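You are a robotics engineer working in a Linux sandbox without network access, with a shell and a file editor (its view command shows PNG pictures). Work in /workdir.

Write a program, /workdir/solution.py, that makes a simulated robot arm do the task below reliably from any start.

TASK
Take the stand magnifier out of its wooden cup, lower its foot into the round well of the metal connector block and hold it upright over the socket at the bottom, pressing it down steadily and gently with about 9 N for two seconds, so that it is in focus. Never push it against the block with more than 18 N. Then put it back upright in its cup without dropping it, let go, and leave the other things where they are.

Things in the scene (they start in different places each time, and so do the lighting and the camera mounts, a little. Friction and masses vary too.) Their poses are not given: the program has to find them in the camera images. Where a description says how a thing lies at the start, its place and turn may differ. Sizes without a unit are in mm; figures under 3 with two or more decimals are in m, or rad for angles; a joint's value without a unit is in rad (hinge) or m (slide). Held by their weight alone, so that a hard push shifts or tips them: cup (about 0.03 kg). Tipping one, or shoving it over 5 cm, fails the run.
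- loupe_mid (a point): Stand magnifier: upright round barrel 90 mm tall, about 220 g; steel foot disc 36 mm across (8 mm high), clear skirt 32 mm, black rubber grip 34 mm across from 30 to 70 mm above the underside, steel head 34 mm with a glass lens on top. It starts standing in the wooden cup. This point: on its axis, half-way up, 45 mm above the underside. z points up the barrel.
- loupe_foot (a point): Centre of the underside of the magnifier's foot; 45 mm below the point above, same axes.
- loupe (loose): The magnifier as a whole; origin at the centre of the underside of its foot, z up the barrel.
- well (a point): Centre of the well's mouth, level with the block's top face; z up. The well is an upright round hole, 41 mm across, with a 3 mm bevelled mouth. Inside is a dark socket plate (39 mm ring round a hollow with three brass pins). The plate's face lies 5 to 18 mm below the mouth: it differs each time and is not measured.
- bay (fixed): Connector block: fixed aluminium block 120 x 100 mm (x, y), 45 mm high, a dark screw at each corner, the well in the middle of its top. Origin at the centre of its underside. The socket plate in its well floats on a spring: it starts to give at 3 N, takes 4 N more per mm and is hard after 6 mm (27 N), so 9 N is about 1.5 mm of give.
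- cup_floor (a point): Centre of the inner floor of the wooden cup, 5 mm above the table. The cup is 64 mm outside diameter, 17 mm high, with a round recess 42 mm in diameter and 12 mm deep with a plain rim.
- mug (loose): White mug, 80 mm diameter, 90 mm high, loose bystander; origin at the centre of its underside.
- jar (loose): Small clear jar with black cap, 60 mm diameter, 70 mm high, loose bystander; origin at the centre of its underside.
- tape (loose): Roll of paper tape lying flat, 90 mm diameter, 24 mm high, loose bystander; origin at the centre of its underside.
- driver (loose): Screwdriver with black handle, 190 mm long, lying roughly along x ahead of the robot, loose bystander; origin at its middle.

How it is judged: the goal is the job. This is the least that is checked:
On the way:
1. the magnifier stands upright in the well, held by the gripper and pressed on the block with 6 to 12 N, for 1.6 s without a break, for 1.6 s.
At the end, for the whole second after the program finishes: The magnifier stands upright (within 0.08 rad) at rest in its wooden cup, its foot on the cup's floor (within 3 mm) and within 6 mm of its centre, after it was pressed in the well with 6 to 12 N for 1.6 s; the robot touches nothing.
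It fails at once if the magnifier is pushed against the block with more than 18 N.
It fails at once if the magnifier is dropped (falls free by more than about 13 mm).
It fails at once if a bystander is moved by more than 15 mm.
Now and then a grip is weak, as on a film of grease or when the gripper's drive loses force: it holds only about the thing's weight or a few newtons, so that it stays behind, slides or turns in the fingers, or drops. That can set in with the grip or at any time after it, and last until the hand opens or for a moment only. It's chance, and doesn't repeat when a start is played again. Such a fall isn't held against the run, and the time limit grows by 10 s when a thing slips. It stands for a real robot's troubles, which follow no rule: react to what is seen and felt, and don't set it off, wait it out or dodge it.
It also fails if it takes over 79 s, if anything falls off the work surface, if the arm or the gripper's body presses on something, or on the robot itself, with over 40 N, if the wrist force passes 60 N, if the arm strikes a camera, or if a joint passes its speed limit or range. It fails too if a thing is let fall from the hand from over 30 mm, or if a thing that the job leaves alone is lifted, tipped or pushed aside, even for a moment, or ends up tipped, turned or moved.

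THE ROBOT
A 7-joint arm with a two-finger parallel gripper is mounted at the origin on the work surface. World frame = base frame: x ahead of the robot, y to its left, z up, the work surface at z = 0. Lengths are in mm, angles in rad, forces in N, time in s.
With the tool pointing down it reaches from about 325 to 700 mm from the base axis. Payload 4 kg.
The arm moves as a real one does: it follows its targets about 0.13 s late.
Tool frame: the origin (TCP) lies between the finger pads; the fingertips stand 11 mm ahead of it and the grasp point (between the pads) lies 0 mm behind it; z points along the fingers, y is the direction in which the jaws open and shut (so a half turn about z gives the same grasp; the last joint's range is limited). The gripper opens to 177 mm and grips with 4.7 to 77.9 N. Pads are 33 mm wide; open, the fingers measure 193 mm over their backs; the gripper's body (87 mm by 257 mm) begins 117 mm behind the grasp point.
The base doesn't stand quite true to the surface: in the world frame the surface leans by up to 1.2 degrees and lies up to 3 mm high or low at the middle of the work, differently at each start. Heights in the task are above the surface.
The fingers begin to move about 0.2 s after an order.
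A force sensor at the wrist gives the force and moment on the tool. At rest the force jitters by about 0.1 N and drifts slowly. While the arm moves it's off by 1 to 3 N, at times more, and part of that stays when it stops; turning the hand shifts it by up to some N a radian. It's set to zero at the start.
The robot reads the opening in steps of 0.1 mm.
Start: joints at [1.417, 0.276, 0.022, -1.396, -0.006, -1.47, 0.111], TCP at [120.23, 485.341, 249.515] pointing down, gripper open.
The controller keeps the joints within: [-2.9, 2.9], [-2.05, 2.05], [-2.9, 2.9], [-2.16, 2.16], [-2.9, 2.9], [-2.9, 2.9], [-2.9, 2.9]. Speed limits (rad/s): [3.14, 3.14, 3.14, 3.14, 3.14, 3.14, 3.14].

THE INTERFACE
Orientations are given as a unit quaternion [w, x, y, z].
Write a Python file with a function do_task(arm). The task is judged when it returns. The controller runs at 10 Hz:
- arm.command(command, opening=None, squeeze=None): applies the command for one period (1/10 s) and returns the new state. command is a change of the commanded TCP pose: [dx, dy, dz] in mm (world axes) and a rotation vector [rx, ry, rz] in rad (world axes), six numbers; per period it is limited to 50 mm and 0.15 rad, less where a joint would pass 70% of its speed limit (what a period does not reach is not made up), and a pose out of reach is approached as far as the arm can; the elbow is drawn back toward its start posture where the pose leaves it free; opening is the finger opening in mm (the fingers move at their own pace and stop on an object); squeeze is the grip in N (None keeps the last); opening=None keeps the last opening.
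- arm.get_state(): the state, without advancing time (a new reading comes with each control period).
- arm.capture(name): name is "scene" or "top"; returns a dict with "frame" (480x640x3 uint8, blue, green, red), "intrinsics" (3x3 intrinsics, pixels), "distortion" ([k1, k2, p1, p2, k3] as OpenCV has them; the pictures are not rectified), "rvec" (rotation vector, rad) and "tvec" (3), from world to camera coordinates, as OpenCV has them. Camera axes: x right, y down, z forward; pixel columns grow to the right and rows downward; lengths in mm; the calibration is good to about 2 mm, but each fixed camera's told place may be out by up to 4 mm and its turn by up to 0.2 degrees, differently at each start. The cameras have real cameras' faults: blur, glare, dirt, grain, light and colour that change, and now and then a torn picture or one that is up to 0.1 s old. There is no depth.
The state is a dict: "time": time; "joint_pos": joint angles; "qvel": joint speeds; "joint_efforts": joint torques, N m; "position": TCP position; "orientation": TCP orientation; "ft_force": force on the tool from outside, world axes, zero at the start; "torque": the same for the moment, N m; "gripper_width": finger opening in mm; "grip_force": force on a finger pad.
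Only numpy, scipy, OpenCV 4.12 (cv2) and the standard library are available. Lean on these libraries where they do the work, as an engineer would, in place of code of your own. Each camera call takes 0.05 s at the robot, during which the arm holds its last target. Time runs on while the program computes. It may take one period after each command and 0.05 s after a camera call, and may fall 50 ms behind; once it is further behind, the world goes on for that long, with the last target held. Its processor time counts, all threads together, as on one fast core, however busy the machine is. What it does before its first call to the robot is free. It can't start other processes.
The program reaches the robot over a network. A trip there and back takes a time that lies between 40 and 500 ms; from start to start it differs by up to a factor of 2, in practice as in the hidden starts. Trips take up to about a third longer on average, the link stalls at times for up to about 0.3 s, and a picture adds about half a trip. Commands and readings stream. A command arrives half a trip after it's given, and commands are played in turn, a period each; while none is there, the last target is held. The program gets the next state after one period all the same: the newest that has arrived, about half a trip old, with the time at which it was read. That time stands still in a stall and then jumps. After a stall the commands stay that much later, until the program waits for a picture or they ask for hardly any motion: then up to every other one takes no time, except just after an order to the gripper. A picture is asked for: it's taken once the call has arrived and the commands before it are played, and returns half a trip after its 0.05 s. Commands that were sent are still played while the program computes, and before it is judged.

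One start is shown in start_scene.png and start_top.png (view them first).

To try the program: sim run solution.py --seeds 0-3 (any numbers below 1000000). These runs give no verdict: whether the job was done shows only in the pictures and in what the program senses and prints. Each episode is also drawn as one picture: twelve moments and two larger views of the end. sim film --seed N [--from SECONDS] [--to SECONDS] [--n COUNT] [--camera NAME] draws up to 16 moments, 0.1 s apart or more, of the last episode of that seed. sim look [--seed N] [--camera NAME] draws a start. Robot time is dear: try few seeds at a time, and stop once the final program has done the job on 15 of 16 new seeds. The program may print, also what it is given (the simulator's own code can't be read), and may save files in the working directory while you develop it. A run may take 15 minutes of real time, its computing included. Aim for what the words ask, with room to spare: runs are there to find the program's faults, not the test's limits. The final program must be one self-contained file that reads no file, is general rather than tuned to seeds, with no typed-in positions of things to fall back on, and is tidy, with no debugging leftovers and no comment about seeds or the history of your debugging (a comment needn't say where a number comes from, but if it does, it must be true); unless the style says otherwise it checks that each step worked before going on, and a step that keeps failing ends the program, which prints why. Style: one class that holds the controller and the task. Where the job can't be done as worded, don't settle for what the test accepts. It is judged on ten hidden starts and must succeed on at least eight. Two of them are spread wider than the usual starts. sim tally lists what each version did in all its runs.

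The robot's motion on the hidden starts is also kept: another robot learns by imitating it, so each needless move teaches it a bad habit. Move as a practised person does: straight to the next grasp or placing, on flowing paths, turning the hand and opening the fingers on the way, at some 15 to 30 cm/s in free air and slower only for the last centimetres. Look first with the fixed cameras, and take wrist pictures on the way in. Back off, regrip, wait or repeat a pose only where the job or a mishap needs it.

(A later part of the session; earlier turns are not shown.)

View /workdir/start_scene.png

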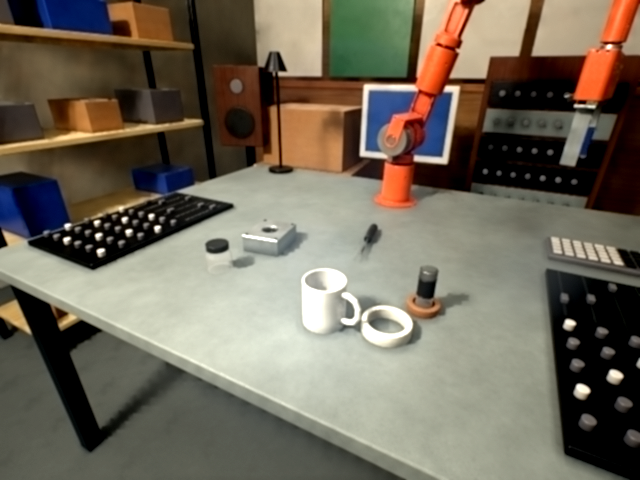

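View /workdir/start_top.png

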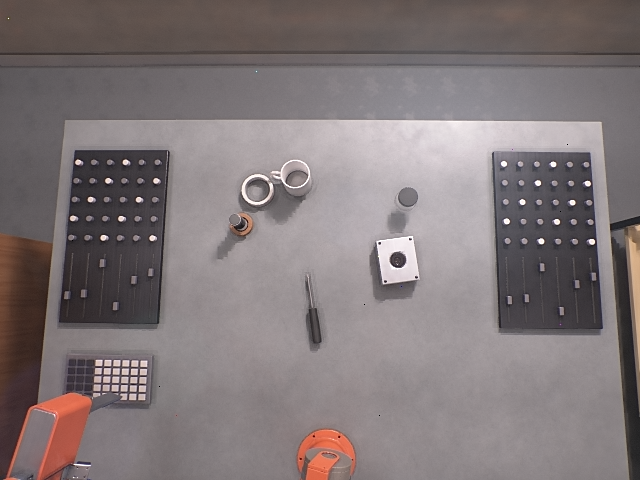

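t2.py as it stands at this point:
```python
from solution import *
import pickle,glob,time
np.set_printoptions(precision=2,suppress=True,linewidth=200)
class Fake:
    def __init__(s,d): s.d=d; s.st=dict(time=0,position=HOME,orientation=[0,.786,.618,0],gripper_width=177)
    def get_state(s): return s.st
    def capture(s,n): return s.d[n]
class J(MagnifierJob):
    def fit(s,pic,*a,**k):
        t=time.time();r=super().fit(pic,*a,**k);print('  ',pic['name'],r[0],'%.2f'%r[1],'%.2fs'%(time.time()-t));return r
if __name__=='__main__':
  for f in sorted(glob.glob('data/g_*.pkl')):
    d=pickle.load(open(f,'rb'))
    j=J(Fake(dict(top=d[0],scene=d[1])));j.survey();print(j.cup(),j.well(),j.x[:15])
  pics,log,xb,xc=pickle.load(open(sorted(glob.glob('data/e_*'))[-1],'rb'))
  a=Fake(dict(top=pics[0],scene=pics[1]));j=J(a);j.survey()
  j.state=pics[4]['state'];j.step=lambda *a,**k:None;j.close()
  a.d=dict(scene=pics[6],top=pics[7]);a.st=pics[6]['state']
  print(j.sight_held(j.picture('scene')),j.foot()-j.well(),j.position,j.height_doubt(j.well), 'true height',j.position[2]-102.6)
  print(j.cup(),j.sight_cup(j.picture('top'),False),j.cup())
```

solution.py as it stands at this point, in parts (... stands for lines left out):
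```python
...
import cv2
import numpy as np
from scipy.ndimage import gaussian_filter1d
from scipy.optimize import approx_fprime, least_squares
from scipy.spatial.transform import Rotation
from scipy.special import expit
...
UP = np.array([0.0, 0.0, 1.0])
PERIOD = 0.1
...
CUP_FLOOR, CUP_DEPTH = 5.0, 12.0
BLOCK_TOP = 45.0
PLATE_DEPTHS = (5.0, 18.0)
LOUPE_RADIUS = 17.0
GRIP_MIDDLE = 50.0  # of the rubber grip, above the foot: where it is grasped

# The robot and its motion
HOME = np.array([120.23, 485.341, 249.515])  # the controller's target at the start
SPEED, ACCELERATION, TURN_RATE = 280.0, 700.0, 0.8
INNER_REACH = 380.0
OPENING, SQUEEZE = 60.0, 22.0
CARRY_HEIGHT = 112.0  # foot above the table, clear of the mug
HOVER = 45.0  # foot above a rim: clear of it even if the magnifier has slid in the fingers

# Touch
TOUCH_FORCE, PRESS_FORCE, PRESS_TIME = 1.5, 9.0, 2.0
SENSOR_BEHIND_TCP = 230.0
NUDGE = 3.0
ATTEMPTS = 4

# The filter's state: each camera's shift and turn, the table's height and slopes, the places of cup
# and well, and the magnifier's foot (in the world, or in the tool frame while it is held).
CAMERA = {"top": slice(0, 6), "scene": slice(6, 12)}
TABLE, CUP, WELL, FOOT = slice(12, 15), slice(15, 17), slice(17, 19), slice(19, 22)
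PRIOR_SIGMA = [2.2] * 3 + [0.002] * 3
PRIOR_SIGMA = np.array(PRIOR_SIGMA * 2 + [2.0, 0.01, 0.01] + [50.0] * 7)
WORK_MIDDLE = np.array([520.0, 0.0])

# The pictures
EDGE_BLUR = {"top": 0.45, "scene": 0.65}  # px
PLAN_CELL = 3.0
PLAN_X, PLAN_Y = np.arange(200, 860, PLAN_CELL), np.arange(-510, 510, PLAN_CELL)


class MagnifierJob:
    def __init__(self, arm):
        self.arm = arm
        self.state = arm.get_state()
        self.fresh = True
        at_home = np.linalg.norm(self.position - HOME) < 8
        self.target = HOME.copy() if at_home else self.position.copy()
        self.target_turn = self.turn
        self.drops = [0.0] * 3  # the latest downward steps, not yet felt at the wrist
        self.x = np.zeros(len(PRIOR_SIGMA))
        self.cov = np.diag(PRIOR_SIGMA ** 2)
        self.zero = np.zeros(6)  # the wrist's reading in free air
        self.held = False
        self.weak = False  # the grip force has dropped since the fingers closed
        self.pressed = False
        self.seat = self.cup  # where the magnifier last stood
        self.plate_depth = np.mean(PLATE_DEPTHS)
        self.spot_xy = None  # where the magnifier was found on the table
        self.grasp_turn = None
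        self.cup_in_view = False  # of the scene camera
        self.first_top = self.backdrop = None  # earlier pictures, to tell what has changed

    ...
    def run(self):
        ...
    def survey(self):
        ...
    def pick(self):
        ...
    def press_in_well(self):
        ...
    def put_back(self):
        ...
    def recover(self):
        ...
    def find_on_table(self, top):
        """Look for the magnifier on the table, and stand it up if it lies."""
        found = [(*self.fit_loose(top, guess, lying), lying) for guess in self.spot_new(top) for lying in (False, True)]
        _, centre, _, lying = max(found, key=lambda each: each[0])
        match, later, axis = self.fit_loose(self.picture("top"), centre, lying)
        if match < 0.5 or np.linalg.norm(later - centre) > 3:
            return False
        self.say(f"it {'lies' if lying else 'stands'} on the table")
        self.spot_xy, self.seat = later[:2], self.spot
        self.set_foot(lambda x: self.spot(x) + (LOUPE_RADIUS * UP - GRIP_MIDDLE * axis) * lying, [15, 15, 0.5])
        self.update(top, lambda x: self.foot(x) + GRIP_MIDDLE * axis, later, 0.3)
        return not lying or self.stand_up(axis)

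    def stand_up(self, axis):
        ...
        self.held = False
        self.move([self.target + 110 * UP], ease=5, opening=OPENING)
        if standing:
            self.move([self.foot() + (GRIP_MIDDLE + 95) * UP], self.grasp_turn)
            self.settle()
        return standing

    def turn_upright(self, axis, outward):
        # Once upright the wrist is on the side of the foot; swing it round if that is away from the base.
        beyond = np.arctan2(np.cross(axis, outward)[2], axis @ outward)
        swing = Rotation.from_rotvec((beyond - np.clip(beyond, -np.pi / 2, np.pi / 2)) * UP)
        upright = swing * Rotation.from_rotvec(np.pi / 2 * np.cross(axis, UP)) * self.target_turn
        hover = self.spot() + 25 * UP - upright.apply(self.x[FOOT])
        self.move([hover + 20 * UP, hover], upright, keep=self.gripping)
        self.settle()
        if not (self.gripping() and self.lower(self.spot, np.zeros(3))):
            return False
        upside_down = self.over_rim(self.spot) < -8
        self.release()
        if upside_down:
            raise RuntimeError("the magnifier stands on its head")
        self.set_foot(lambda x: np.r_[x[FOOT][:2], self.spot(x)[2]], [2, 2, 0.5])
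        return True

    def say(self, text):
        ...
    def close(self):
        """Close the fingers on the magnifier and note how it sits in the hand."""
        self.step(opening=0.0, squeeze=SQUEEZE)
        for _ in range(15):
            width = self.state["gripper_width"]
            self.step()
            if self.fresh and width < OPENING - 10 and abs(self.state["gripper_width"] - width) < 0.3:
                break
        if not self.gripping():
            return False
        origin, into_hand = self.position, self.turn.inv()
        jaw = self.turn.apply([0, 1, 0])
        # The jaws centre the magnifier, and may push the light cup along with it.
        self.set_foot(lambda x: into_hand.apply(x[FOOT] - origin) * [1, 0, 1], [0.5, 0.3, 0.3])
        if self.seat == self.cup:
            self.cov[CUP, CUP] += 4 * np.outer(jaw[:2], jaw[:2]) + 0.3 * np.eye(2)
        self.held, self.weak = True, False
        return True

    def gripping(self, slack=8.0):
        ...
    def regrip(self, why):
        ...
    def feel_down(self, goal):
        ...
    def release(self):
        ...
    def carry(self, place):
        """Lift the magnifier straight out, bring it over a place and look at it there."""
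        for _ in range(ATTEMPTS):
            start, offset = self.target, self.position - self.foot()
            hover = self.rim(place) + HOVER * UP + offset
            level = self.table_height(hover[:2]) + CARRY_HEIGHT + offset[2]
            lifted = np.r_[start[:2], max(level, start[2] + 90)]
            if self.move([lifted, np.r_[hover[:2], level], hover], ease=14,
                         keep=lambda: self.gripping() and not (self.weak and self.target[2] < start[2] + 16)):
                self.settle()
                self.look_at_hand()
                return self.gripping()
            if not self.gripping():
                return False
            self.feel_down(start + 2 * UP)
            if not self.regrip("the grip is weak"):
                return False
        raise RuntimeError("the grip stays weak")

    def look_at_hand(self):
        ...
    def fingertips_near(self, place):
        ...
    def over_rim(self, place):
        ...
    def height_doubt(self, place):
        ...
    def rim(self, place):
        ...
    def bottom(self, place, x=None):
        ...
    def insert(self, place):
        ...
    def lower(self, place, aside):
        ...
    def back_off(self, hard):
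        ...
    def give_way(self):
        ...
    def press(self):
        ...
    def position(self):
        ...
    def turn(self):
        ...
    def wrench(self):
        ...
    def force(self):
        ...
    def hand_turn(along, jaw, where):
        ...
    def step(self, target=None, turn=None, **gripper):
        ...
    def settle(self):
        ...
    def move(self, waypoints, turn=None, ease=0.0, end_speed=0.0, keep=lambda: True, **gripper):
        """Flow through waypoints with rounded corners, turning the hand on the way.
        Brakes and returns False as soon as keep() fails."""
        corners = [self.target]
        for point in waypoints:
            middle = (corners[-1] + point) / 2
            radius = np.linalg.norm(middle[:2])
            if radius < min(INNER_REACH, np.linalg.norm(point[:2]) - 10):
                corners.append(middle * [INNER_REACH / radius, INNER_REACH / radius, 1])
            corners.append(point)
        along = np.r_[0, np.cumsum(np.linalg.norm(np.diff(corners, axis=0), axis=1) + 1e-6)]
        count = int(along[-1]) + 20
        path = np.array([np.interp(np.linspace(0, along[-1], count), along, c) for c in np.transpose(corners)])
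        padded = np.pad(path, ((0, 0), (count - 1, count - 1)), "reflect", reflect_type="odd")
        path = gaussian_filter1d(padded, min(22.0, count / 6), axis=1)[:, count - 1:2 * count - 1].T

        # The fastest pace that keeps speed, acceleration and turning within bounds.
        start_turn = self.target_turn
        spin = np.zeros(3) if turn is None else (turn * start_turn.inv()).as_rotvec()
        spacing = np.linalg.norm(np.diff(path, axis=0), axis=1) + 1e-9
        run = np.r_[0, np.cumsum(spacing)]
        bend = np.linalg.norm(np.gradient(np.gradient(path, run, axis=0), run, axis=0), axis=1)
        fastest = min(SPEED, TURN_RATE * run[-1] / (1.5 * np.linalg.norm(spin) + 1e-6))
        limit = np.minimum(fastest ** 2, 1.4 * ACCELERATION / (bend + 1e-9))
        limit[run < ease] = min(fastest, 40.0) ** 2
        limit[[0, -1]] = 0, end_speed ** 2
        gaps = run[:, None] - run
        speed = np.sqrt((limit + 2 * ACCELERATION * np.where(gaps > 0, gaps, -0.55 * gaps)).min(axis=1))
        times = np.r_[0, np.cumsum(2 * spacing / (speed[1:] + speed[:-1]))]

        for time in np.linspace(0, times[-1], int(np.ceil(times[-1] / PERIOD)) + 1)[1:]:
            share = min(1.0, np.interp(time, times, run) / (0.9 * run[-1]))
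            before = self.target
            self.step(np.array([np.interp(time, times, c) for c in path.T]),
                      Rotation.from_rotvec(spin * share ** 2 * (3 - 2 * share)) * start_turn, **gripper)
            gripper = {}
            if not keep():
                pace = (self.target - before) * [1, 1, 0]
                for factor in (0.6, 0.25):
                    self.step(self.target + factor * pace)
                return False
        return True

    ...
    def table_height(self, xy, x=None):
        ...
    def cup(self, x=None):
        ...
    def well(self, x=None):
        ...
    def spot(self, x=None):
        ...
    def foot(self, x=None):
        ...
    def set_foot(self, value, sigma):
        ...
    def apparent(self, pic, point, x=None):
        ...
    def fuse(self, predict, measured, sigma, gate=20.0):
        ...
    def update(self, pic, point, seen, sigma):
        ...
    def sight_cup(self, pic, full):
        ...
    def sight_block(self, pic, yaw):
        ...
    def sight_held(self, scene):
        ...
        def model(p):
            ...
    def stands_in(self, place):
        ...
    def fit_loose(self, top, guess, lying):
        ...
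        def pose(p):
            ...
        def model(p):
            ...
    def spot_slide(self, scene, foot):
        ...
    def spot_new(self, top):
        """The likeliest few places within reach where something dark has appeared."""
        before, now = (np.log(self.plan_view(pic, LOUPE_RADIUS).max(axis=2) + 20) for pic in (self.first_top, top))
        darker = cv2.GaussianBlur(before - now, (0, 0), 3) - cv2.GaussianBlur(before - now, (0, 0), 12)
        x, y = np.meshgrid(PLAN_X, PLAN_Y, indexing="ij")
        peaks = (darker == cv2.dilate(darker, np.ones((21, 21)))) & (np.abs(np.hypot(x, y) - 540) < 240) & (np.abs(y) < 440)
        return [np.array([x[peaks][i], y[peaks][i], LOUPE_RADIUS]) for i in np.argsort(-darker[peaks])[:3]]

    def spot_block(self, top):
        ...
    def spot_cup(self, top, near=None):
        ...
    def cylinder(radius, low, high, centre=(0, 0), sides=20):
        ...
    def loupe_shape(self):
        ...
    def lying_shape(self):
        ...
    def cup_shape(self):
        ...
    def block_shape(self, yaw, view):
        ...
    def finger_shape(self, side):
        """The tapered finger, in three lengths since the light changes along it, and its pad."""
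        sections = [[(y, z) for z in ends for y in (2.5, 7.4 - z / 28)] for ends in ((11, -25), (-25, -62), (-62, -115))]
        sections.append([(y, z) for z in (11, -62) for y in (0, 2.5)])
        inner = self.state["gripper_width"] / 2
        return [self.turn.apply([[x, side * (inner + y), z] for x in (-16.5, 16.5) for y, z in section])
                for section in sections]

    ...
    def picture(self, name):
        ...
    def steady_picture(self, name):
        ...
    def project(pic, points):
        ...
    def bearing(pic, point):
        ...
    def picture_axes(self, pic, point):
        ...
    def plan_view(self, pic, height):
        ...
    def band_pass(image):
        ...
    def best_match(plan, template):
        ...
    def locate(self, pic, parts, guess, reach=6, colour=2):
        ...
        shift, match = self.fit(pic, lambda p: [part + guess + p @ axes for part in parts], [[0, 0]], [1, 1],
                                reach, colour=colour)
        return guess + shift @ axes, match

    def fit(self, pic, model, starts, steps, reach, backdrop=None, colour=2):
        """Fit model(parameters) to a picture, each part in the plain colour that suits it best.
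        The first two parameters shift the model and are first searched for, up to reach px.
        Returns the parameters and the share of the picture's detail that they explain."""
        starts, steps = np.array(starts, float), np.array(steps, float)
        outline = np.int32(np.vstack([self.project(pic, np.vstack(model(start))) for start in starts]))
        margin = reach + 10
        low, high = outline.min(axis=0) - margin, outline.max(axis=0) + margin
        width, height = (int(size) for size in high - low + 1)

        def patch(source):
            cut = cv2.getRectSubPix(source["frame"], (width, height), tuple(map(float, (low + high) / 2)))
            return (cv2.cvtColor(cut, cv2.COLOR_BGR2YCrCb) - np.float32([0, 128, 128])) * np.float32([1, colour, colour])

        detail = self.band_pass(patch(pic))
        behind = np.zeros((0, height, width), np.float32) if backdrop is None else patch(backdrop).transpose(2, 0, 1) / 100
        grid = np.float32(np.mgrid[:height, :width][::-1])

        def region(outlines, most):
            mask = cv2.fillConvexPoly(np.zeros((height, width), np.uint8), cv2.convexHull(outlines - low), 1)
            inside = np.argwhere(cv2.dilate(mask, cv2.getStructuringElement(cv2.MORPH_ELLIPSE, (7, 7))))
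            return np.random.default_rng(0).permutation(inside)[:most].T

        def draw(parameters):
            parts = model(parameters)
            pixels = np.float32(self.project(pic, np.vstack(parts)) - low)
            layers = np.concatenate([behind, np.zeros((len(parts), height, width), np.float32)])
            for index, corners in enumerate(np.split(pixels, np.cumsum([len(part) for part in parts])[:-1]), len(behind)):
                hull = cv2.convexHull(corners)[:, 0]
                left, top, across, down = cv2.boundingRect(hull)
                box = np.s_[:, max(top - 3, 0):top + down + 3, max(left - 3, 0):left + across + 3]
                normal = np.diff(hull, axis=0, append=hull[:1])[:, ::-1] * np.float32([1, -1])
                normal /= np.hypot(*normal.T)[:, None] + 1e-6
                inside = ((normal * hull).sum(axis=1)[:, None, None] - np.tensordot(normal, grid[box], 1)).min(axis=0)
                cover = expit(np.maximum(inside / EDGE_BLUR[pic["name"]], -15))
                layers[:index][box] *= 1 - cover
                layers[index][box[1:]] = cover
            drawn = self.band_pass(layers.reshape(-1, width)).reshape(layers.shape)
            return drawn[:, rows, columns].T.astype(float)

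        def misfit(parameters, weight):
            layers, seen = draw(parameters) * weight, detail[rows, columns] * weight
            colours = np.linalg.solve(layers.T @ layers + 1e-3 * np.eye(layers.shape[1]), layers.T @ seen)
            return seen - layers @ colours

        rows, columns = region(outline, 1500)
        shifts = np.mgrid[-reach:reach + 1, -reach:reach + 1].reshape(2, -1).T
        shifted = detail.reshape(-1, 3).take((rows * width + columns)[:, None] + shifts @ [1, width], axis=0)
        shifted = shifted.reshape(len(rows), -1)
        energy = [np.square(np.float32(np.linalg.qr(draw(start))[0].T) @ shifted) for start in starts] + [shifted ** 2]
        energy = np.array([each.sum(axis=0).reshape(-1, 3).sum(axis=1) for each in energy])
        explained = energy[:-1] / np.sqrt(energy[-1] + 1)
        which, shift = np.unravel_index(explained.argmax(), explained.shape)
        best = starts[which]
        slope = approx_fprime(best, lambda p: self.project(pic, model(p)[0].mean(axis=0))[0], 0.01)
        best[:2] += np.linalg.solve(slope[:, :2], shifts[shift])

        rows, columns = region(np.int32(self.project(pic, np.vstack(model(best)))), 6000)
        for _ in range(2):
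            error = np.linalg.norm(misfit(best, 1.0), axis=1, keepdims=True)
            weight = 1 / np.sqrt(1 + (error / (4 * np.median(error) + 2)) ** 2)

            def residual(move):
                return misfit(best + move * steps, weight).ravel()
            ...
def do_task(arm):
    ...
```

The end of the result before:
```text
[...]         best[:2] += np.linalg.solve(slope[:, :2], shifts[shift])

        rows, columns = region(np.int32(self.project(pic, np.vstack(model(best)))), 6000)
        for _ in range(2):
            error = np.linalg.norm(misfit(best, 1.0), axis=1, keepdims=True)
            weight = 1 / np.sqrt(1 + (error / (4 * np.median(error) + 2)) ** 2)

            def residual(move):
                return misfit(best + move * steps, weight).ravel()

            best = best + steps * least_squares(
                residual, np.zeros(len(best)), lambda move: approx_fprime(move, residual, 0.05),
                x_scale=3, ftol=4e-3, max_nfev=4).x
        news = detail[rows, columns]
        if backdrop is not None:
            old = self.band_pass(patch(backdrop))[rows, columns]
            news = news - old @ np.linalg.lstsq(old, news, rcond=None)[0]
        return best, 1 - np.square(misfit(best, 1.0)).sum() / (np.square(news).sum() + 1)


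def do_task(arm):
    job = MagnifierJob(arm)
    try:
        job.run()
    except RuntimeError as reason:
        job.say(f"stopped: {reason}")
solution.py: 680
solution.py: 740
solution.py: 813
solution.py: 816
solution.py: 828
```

```bash
cd /workdir; python3 - <<'E'
s=open('solution.py').read()
def rep(a,b,new):
    global s
    i=s.index(a);j=s.index(b,i);s=s[:i]+new+s[j:]
def sub(a,b):
    global s
    assert a in s,a
    s=s.replace(a,b)
sub('''        self.say(f"it {'lies' if lying else 'stands'} on the table")
''','''        if np.linalg.norm((later - self.well())[:2]) < 90:
            raise RuntimeError("the magnifier fell on or against the block, where the fingers cannot get at it")
        self.say(f"it {'lies' if lying else 'stands'} on the table")
''')
sub('''        peaks = (darker == cv2.dilate(darker, np.ones((21, 21)))) & (np.abs(np.hypot(x, y) - 540) < 240) & (np.abs(y) < 440)
''','''        within_reach = (np.hypot(x, y) > 300) & (np.hypot(x, y) < 780) & (np.abs(y) < 440)
        peaks = within_reach & (darker == cv2.dilate(darker, np.ones((21, 21))))
''')
sub('''        sections = [[(y, z) for z in ends for y in (2.5, 7.4 - z / 28)] for ends in ((11, -25), (-25, -62), (-62, -115))]
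''','''        lengths = ((11, -25), (-25, -62), (-62, -115))
        sections = [[(y, z) for z in ends for y in (2.5, 7.4 - z / 28)] for ends in lengths]
''')
sub('''            return (cv2.cvtColor(cut, cv2.COLOR_BGR2YCrCb) - np.float32([0, 128, 128])) * np.float32([1, colour, colour])
''','''            return np.float32((cv2.cvtColor(cut, cv2.COLOR_BGR2YCrCb) - [0, 128, 128]) * [1, colour, colour])
''')
sub('''        behind = np.zeros((0, height, width), np.float32) if backdrop is None else patch(backdrop).transpose(2, 0, 1) / 100
''','''        behind = [] if backdrop is None else list(patch(backdrop).transpose(2, 0, 1) / 100)
''')
sub('''            layers = np.concatenate([behind, np.zeros((len(parts), height, width), np.float32)])
            for index, corners in enumerate(np.split(pixels, np.cumsum([len(part) for part in parts])[:-1]), len(behind)):
''','''            outlines = np.split(pixels, np.cumsum([len(part) for part in parts])[:-1])
            layers = np.array(behind + [np.zeros((height, width), np.float32)] * len(parts))
            for index, corners in enumerate(outlines, len(behind)):
''')
sub('''        Returns the parameters and the share of the picture's detail that they explain."""''','''        A backdrop is an earlier picture of what lies behind; colour weighs hue against brightness.
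        Returns the parameters and the share of the picture's (new) detail that they explain."""''')
sub("        rows, columns = region(outline, 1500)","        # Coarse search over the starts and whole-pixel shifts.\n        rows, columns = region(outline, 1500)")
sub("        rows, columns = region(np.int32(","        # Fine fit, with little weight on highlights and whatever else the model does not draw.\n        rows, columns = region(np.int32(")
sub("def region(outlines, most):","def region(points, most):");sub("cv2.convexHull(outlines - low)","cv2.convexHull(points - low)")
sub('''            if not self.gripping():
                return
            if self.sight_held(scene):
                return
''','''            if not self.gripping() or self.sight_held(scene):
                return
''')
sub("np.arange(200, 860, PLAN_CELL), np.arange(-510, 510, PLAN_CELL)","np.arange(200, 880, PLAN_CELL), np.arange(-540, 540, PLAN_CELL)")
sub('''PRIOR_SIGMA = [2.2] * 3 + [0.002] * 3
PRIOR_SIGMA = np.array(PRIOR_SIGMA * 2 + [2.0, 0.01, 0.01] + [50.0] * 7)''','''PRIOR_SIGMA = np.array(([2.2] * 3 + [0.002] * 3) * 2 + [2.0, 0.01, 0.01] + [50.0] * 7)''')
sub('''class MagnifierJob:
''','''class MagnifierJob:
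    """The controller and the task. A "place" is one of the methods cup, well and spot, which give a point
    from the filter's state. Steps return False when the magnifier is lost, and raise when nothing helps."""

''')
sub("        self.fresh = True\n","        self.fresh = True  # the last step brought a new reading\n")
sub("NUDGE = 3.0","NUDGE = 3.0  # sideways, off a rim")
sub("INNER_REACH = 380.0","INNER_REACH = 380.0  # paths keep this far from the base")
sub("    def turn_upright(self, axis, outward):\n",'    def turn_upright(self, axis, outward):\n        """Turn the magnifier, grasped as it lay, onto its foot and let go of it on the table."""\n')
sub('''        Brakes and returns False as soon as keep() fails."""''','''        The first ease mm are slow. Brakes and returns False as soon as keep() fails."""''')
open('solution.py','w').write(s)
E
awk 'length>120{print FILENAME": "FNR}' solution.py; sed -n 335,640p solution.py
for s in $(seq 200 279); do p=$(sim look --seed $s --camera top | awk '{print $2}'); mv $p looks/top_$s.png; done
cat > t6.py <<'E'
from t2 import *
d=pickle.load(open(sorted(glob.glob('data/g_*'))[0],'rb'));R=[];fs=sorted(glob.glob('looks/top_*'))
for f in fs:
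    j=MagnifierJob(Fake(dict(top=dict(d[0],frame=cv2.imread(f)))));top=j.picture('top');m=[];bm=[]
    j.fit=lambda *a,**k:(r:=MagnifierJob.fit(j,*a,**k),m.append(r[1]))[0]
    j.best_match=lambda *a:(r:=MagnifierJob.best_match(*a),bm.append(r[0]))[0]
    cup,b=j.spot_cup(top),j.spot_block(top)
    if cup is None or b is None: print(f,'spot fail',bm[0],max(bm[1:]));continue
    j.x[CUP],j.x[WELL]=cup,b[:2]
    ok=j.sight_block(top,b[2]) is not None and j.sight_cup(top,True)
    if not ok or min(m)<.55 or bm[0]<.65: print(f,ok,m,bm[0],cup)
    R.append([bm[0],max(bm[1:]),*m,*cup,*b[:2]])
print(np.min(R,0),np.max(R,0))
E
OMP_NUM_THREADS=1 python3 t6.py
```

```text
            inside = height < (-CUP_DEPTH / 2 if place == self.cup else 1 - doubt)
            away = None if inside else self.back_off(hard=place == self.cup or height > doubt - 5)
            if away is None:
                if aside.any():
                    self.fuse(lambda x: (self.foot(x) - place(x))[:2], np.zeros(2), 1.3, gate=np.inf)
                return True
            if attempt or abs(height) > 3:  # the magnifier may have slid in the fingers
                before = self.over_rim(place)
                self.look_at_hand()
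                height += self.over_rim(place) - before
            if abs(height) < doubt + 1:
                self.say(f"on the rim of the {place.__name__}: moving off it")
                aside = aside + NUDGE * away
        raise RuntimeError(f"cannot get the magnifier into the {place.__name__}")

    def lower(self, place, aside):
        """Lower the foot at a place until it touches; False if the magnifier is lost. The target never
        leads the last free reading by much, which bounds the force whatever the link's delay."""
        doubt = self.height_doubt(place)
        goal = self.rim(place) + aside + doubt * UP + self.position - self.foot()
        self.zero = self.wrench
        if self.target[2] > goal[2] + 8:
            self.move([np.r_[goal[:2], (self.target[2] + goal[2]) / 2], goal], end_speed=10.0,
                      keep=lambda: self.gripping() and self.force[2] < 4)
        elif aside.any():
            self.move([np.r_[goal[:2], self.target[2]]])
            self.settle()
        for _ in range(200):
            if not self.gripping():
                return False
            height, lag = self.over_rim(place), self.position[2] - self.target[2]
            braking = lag > 3.5
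            if self.force[2] > TOUCH_FORCE + 2 * braking:
                return True
            if self.fingertips_near(place):
                break
            if self.fresh and not braking and (height > 1 or np.linalg.norm(self.force) < 1.2):
                self.zero = self.zero + (self.wrench - self.zero) * (0.25 if height > -1 else 0.1)
            if place == self.cup:
                lead = 3.0 if -8 < height < -1 else 1.8
            else:
                lead = 1.25 if height > 1 - doubt else 2.6  # only the sprung plate lies below the rim
            drop = np.clip(lead - lag, 0, 0.4 * lead)
            self.step(self.target - drop * UP + self.give_way() * (height < 0))
        raise RuntimeError(f"the magnifier does not touch down at the {place.__name__}")

    def back_off(self, hard):
        """Lift off what the foot has just met and return the way off it, told by the moment at the wrist.
        Unless it is known to be hard, return None if it gave like the sprung plate."""
        heights, loads = [self.position[2]], [self.wrench - self.zero]
        self.step(np.r_[self.target[:2], self.position[2] + 4.0])
        for _ in range(15):
            if self.force[2] < TOUCH_FORCE:
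                break
            heights.append(self.position[2])
            loads.append(self.wrench - self.zero)
            self.step()
        self.settle()
        peak = np.argmax(np.array(loads)[:, 2])
        rise = loads[peak][2] - max(loads[0][2], 3.0)
        if not hard and loads[peak][2] < 7 and rise < 7 * (heights[0] - heights[peak]):
            return None
        force, moment = np.split(np.sum(loads, axis=0), 2)
        lever = self.foot() - self.position + self.turn.apply([0, 0, SENSOR_BEHIND_TCP])
        away = np.cross(1000 * moment - np.cross(lever, force), UP)
        return away / np.linalg.norm(away)

    def give_way(self):
        """A small step away from a wall that pushes sideways."""
        side = self.force * [1, 1, 0]
        excess = np.linalg.norm(side) - 1.0 - 0.2 * max(self.force[2], 0)
        if excess <= 0 or not self.fresh:
            return np.zeros(3)
        return side / np.linalg.norm(side) * min(0.15 + 0.2 * excess, 0.4)

    def press(self):
        """Bring the force to PRESS_FORCE and hold it. False if the magnifier slides in the fingers."""
        touch = last = self.position[2]
        since, looked = None, False
        for _ in range(120):
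            force, now = self.force[2], self.state["time"]
            if force < TOUCH_FORCE:
                touch = self.position[2]
            slid = touch - self.position[2] - max(force - 3, 0) / 4  # sunk by more than the plate gives
            if self.weak or not self.gripping() or slid > 2.2 or self.fingertips_near(self.well):
                return False
            if abs(force - PRESS_FORCE) > (1.2 if since is None else 2.2):
                since = None
            elif since is None:
                since = now
            elif now - since >= PRESS_TIME:
                self.say(f"pressed with {force:.1f} N for {now - since:.1f} s")
                return True
            elif now - since > 0.9 and abs(force - PRESS_FORCE) < 1 and not looked:
                looked = True
                self.sight_cup(self.picture("top"), full=False)
                self.backdrop = self.picture("scene")
            # Allow for the sinking under way and for the steps that have not yet taken effect.
            error = PRESS_FORCE - force - 10 * (last - self.position[2])
            drop = np.clip(0.27 * error - 0.4 * sum(self.drops), -0.6, 0.4) * self.fresh
            last = self.position[2]
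            self.step(self.target - drop * UP + self.give_way())
        raise RuntimeError("the force on the socket does not settle")

    # ------------------------------------------------------------------ motion

    @property
    def position(self):
        return np.asarray(self.state["position"])

    @property
    def turn(self):
        return Rotation.from_quat(self.state["orientation"], scalar_first=True)

    @property
    def wrench(self):
        return np.r_[self.state["ft_force"], self.state["torque"]]

    @property
    def force(self):
        return (self.wrench - self.zero)[:3]

    @staticmethod
    def hand_turn(along, jaw, where):
        """The hand's orientation with the fingers along a direction. Of the two that are half a turn
        apart, the one that keeps the last joint nearer the middle of its range."""
        jaw = jaw / np.linalg.norm(jaw) * np.copysign(1, jaw @ np.cross(where, UP))
        return Rotation.from_matrix(np.c_[np.cross(jaw, along), jaw, along])

    def step(self, target=None, turn=None, **gripper):
        target = self.target if target is None else target
        turn = self.target_turn if turn is None else turn
        shift, before = target - self.target, self.state["time"]
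        self.state = self.arm.command(np.r_[shift, (turn * self.target_turn.inv()).as_rotvec()], **gripper)
        self.fresh = self.state["time"] > before
        self.weak = self.weak or self.state["grip_force"] < SQUEEZE / 2
        self.target, self.target_turn = target, turn
        self.drops = self.drops[1:] + [-shift[2]]

    def settle(self):
        """Let the arm catch up with its target, then take its place as the target."""
        for count in range(15):
            before = self.position
            self.step()
            near = np.linalg.norm(self.position - self.target) < 2.5 or count > 6
            if self.fresh and near and np.linalg.norm(self.position - before) < 0.8:
                break
        if np.linalg.norm(self.position - self.target) > 2.5:
            self.target = self.position.copy()
        if (self.turn * self.target_turn.inv()).magnitude() > 0.05:
            self.target_turn = self.turn

    def move(self, waypoints, turn=None, ease=0.0, end_speed=0.0, keep=lambda: True, **gripper):
        """Flow through waypoints with rounded corners, turning the hand on the way.
        The first ease mm are slow. Brakes and returns False as soon as keep() fails."""
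        corners = [self.target]
        for point in waypoints:
            middle = (corners[-1] + point) / 2
            radius = np.linalg.norm(middle[:2])
            if radius < min(INNER_REACH, np.linalg.norm(point[:2]) - 10):
                corners.append(middle * [INNER_REACH / radius, INNER_REACH / radius, 1])
            corners.append(point)
        along = np.r_[0, np.cumsum(np.linalg.norm(np.diff(corners, axis=0), axis=1) + 1e-6)]
        count = int(along[-1]) + 20
        path = np.array([np.interp(np.linspace(0, along[-1], count), along, c) for c in np.transpose(corners)])
        padded = np.pad(path, ((0, 0), (count - 1, count - 1)), "reflect", reflect_type="odd")
        path = gaussian_filter1d(padded, min(22.0, count / 6), axis=1)[:, count - 1:2 * count - 1].T

        # The fastest pace that keeps speed, acceleration and turning within bounds.
        start_turn = self.target_turn
        spin = np.zeros(3) if turn is None else (turn * start_turn.inv()).as_rotvec()
        spacing = np.linalg.norm(np.diff(path, axis=0), axis=1) + 1e-9
        run = np.r_[0, np.cumsum(spacing)]
        bend = np.linalg.norm(np.gradient(np.gradient(path, run, axis=0), run, axis=0), axis=1)
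        fastest = min(SPEED, TURN_RATE * run[-1] / (1.5 * np.linalg.norm(spin) + 1e-6))
        limit = np.minimum(fastest ** 2, 1.4 * ACCELERATION / (bend + 1e-9))
        limit[run < ease] = min(fastest, 40.0) ** 2
        limit[[0, -1]] = 0, end_speed ** 2
        gaps = run[:, None] - run
        speed = np.sqrt((limit + 2 * ACCELERATION * np.where(gaps > 0, gaps, -0.55 * gaps)).min(axis=1))
        times = np.r_[0, np.cumsum(2 * spacing / (speed[1:] + speed[:-1]))]

        for time in np.linspace(0, times[-1], int(np.ceil(times[-1] / PERIOD)) + 1)[1:]:
            share = min(1.0, np.interp(time, times, run) / (0.9 * run[-1]))
            before = self.target
            self.step(np.array([np.interp(time, times, c) for c in path.T]),
                      Rotation.from_rotvec(spin * share ** 2 * (3 - 2 * share)) * start_turn, **gripper)
            gripper = {}
            if not keep():
                pace = (self.target - before) * [1, 1, 0]
                for factor in (0.6, 0.25):
                    self.step(self.target + factor * pace)
                return False
        return True

    # ------------------------------------------------------------------ the filter

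    def table_height(self, xy, x=None):
        return (self.x if x is None else x)[TABLE] @ np.r_[1, xy - WORK_MIDDLE]

    def cup(self, x=None):
        """Centre of the cup's floor."""
        x = self.x if x is None else x
        return np.r_[x[CUP], self.table_height(x[CUP], x) + CUP_FLOOR]

    def well(self, x=None):
        """Centre of the well's mouth."""
        x = self.x if x is None else x
        return np.r_[x[WELL], self.table_height(x[WELL], x) + BLOCK_TOP]

    def spot(self, x=None):
        """The place on the table where the magnifier was found."""
        return np.r_[self.spot_xy, self.table_height(self.spot_xy, x)]

    def foot(self, x=None):
        """Centre of the magnifier's underside, in the world."""
        x = self.x if x is None else x
        return self.position + self.turn.apply(x[FOOT]) if self.held else x[FOOT].copy()

    def set_foot(self, value, sigma):
        """Replace the foot's entry by value(state), uncertain by a further sigma."""
        change = np.eye(len(self.x))
        change[FOOT] = approx_fprime(self.x, value, 1e-6)
        self.x[FOOT] = value(self.x)
        self.cov = change @ self.cov @ change.T
        self.cov[FOOT, FOOT] += np.diag(np.square(sigma))

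    def apparent(self, pic, point, x=None):
        """Where a camera, with its mounting error, takes a point to be."""
        error = (self.x if x is None else x)[CAMERA[pic["name"]]]
        return point + error[:3] + np.cross(error[3:], point - pic["eye"])

    def fuse(self, predict, measured, sigma, gate=20.0):
        """Take in a measurement of predict(state); False if it is implausible."""
        slope = approx_fprime(self.x, predict, 1e-6)
        surprise = measured - predict(self.x)
        weight = np.linalg.inv(slope @ self.cov @ slope.T + np.eye(len(surprise)) * np.square(sigma))
        if surprise @ weight @ surprise > gate:
            return False
        gain = self.cov @ slope.T @ weight
        self.x = self.x + gain @ surprise
        self.cov = self.cov - gain @ slope @ self.cov
        return True

    def update(self, pic, point, seen, sigma):
        """Take in that point(state) was seen at a place, to sigma px."""
        return self.fuse(lambda x: self.project(pic, self.apparent(pic, point(x), x))[0],
                         self.project(pic, seen)[0], sigma)

    # ------------------------------------------------------------------ sightings

    def sight_cup(self, pic, full):
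        parts = self.cup_shape() + (self.loupe_shape() if full else [self.cylinder(19, 0, 0)])
        # The empty cup is told by its colour, for shadows fall in and beside it.
        seen, match = self.locate(pic, parts, self.apparent(pic, self.cup()), colour=2 if full else 10)
        return match > 0.45 and self.update(pic, self.cup, seen, 0.25)

    def sight_block(self, pic, yaw):
        """Returns the block's turn about the vertical, or None if it is not made out."""
        centre = self.apparent(pic, self.well())
        view = pic["eye"] - centre
        if pic["name"] == "top":
            (dx, dy, yaw), match = self.fit(
                pic, lambda p: [part + centre + [p[0], p[1], 0] for part in self.block_shape(p[2], view)],
                [[0, 0, yaw]], [1, 1, 0.02], reach=1)
            seen, sigma = centre + [dx, dy, 0], 0.15
        else:
            (seen, match), sigma = self.locate(pic, self.block_shape(yaw, view), centre), [0.6, 0.4]
        return yaw if match > 0.35 and self.update(pic, self.well, seen, sigma) else None

    def sight_held(self, scene):
        """Measure where the magnifier hangs, and whether it has slid in the fingers."""
        hand, foot = self.apparent(scene, self.position), self.apparent(scene, self.foot())
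        axes = self.picture_axes(scene, foot)
        far, near = sorted((self.finger_shape(side) for side in (-1, 1)),
                           key=lambda parts: -np.linalg.norm(parts[0].mean(axis=0) + hand - scene["eye"]))
        loupe = self.loupe_shape()
        loupe.insert(1, self.cylinder(16, 18, 30))  # the skirt, milky against the hand's shadow

        def model(p):
            shift = p[:2] @ axes
            return ([part + hand + shift for part in far]
                    + [part + foot + shift - p[2] * UP for part in loupe]
                    + [part + hand + shift for part in near[::-1]])

        found, match = self.fit(scene, model, [[0, 0, self.spot_slide(scene, foot)]], [1, 1, 1], reach=3,
                                backdrop=self.backdrop, colour=0.7)
        if match < 0.15:
            return False
        seen = foot + found[:2] @ axes - found[2] * UP
        slide = foot[2] - seen[2]
        edge_on = abs(self.turn.apply([0, 1, 0]) @ self.bearing(scene, foot)) < 0.1
        if abs(slide) > 4:
            self.say(f"the magnifier hangs {slide:.0f} mm lower than it was grasped")
        elif not edge_on:  # a slanted view is good enough only to show a slide
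            return True
        self.cov[FOOT, FOOT] += np.diag([0.03 * slide, 0, 1 + abs(slide)]) ** 2
        return self.update(scene, self.foot, seen, np.array([0.2 if edge_on else 2.0, 0.3]) / min(1, 2 * match))

    def stands_in(self, place):
        """Is the magnifier seen standing upright at a place? If so, it is noted there."""
        self.set_foot(lambda x: self.bottom(place, x), [2, 2, 4 if place == self.well else 0.5])
        for _ in range(2):
            pic = self.picture("scene")
            seen, match = self.locate(pic, self.loupe_shape()[1:], self.apparent(pic, self.foot()), reach=3, colour=1)
            if match > 0.4 and self.update(pic, self.foot, seen, 0.4):
looks/top_228.png True [np.float64(0.7125866455585463), np.float64(0.6074246428147696)] 0.548384428024292 [np.float64(467.0), np.float64(-276.0)]
looks/top_32.png True [np.float64(0.8149839916798088), np.float64(0.7233032547522262)] 0.6429622173309326 [np.float64(512.0), np.float64(237.0)]
[   0.55    0.58    0.66    0.57  344.   -327.    353.   -351.  ] [  0.95   0.8    0.9    0.83 695.   369.   680.   375.  ]
```

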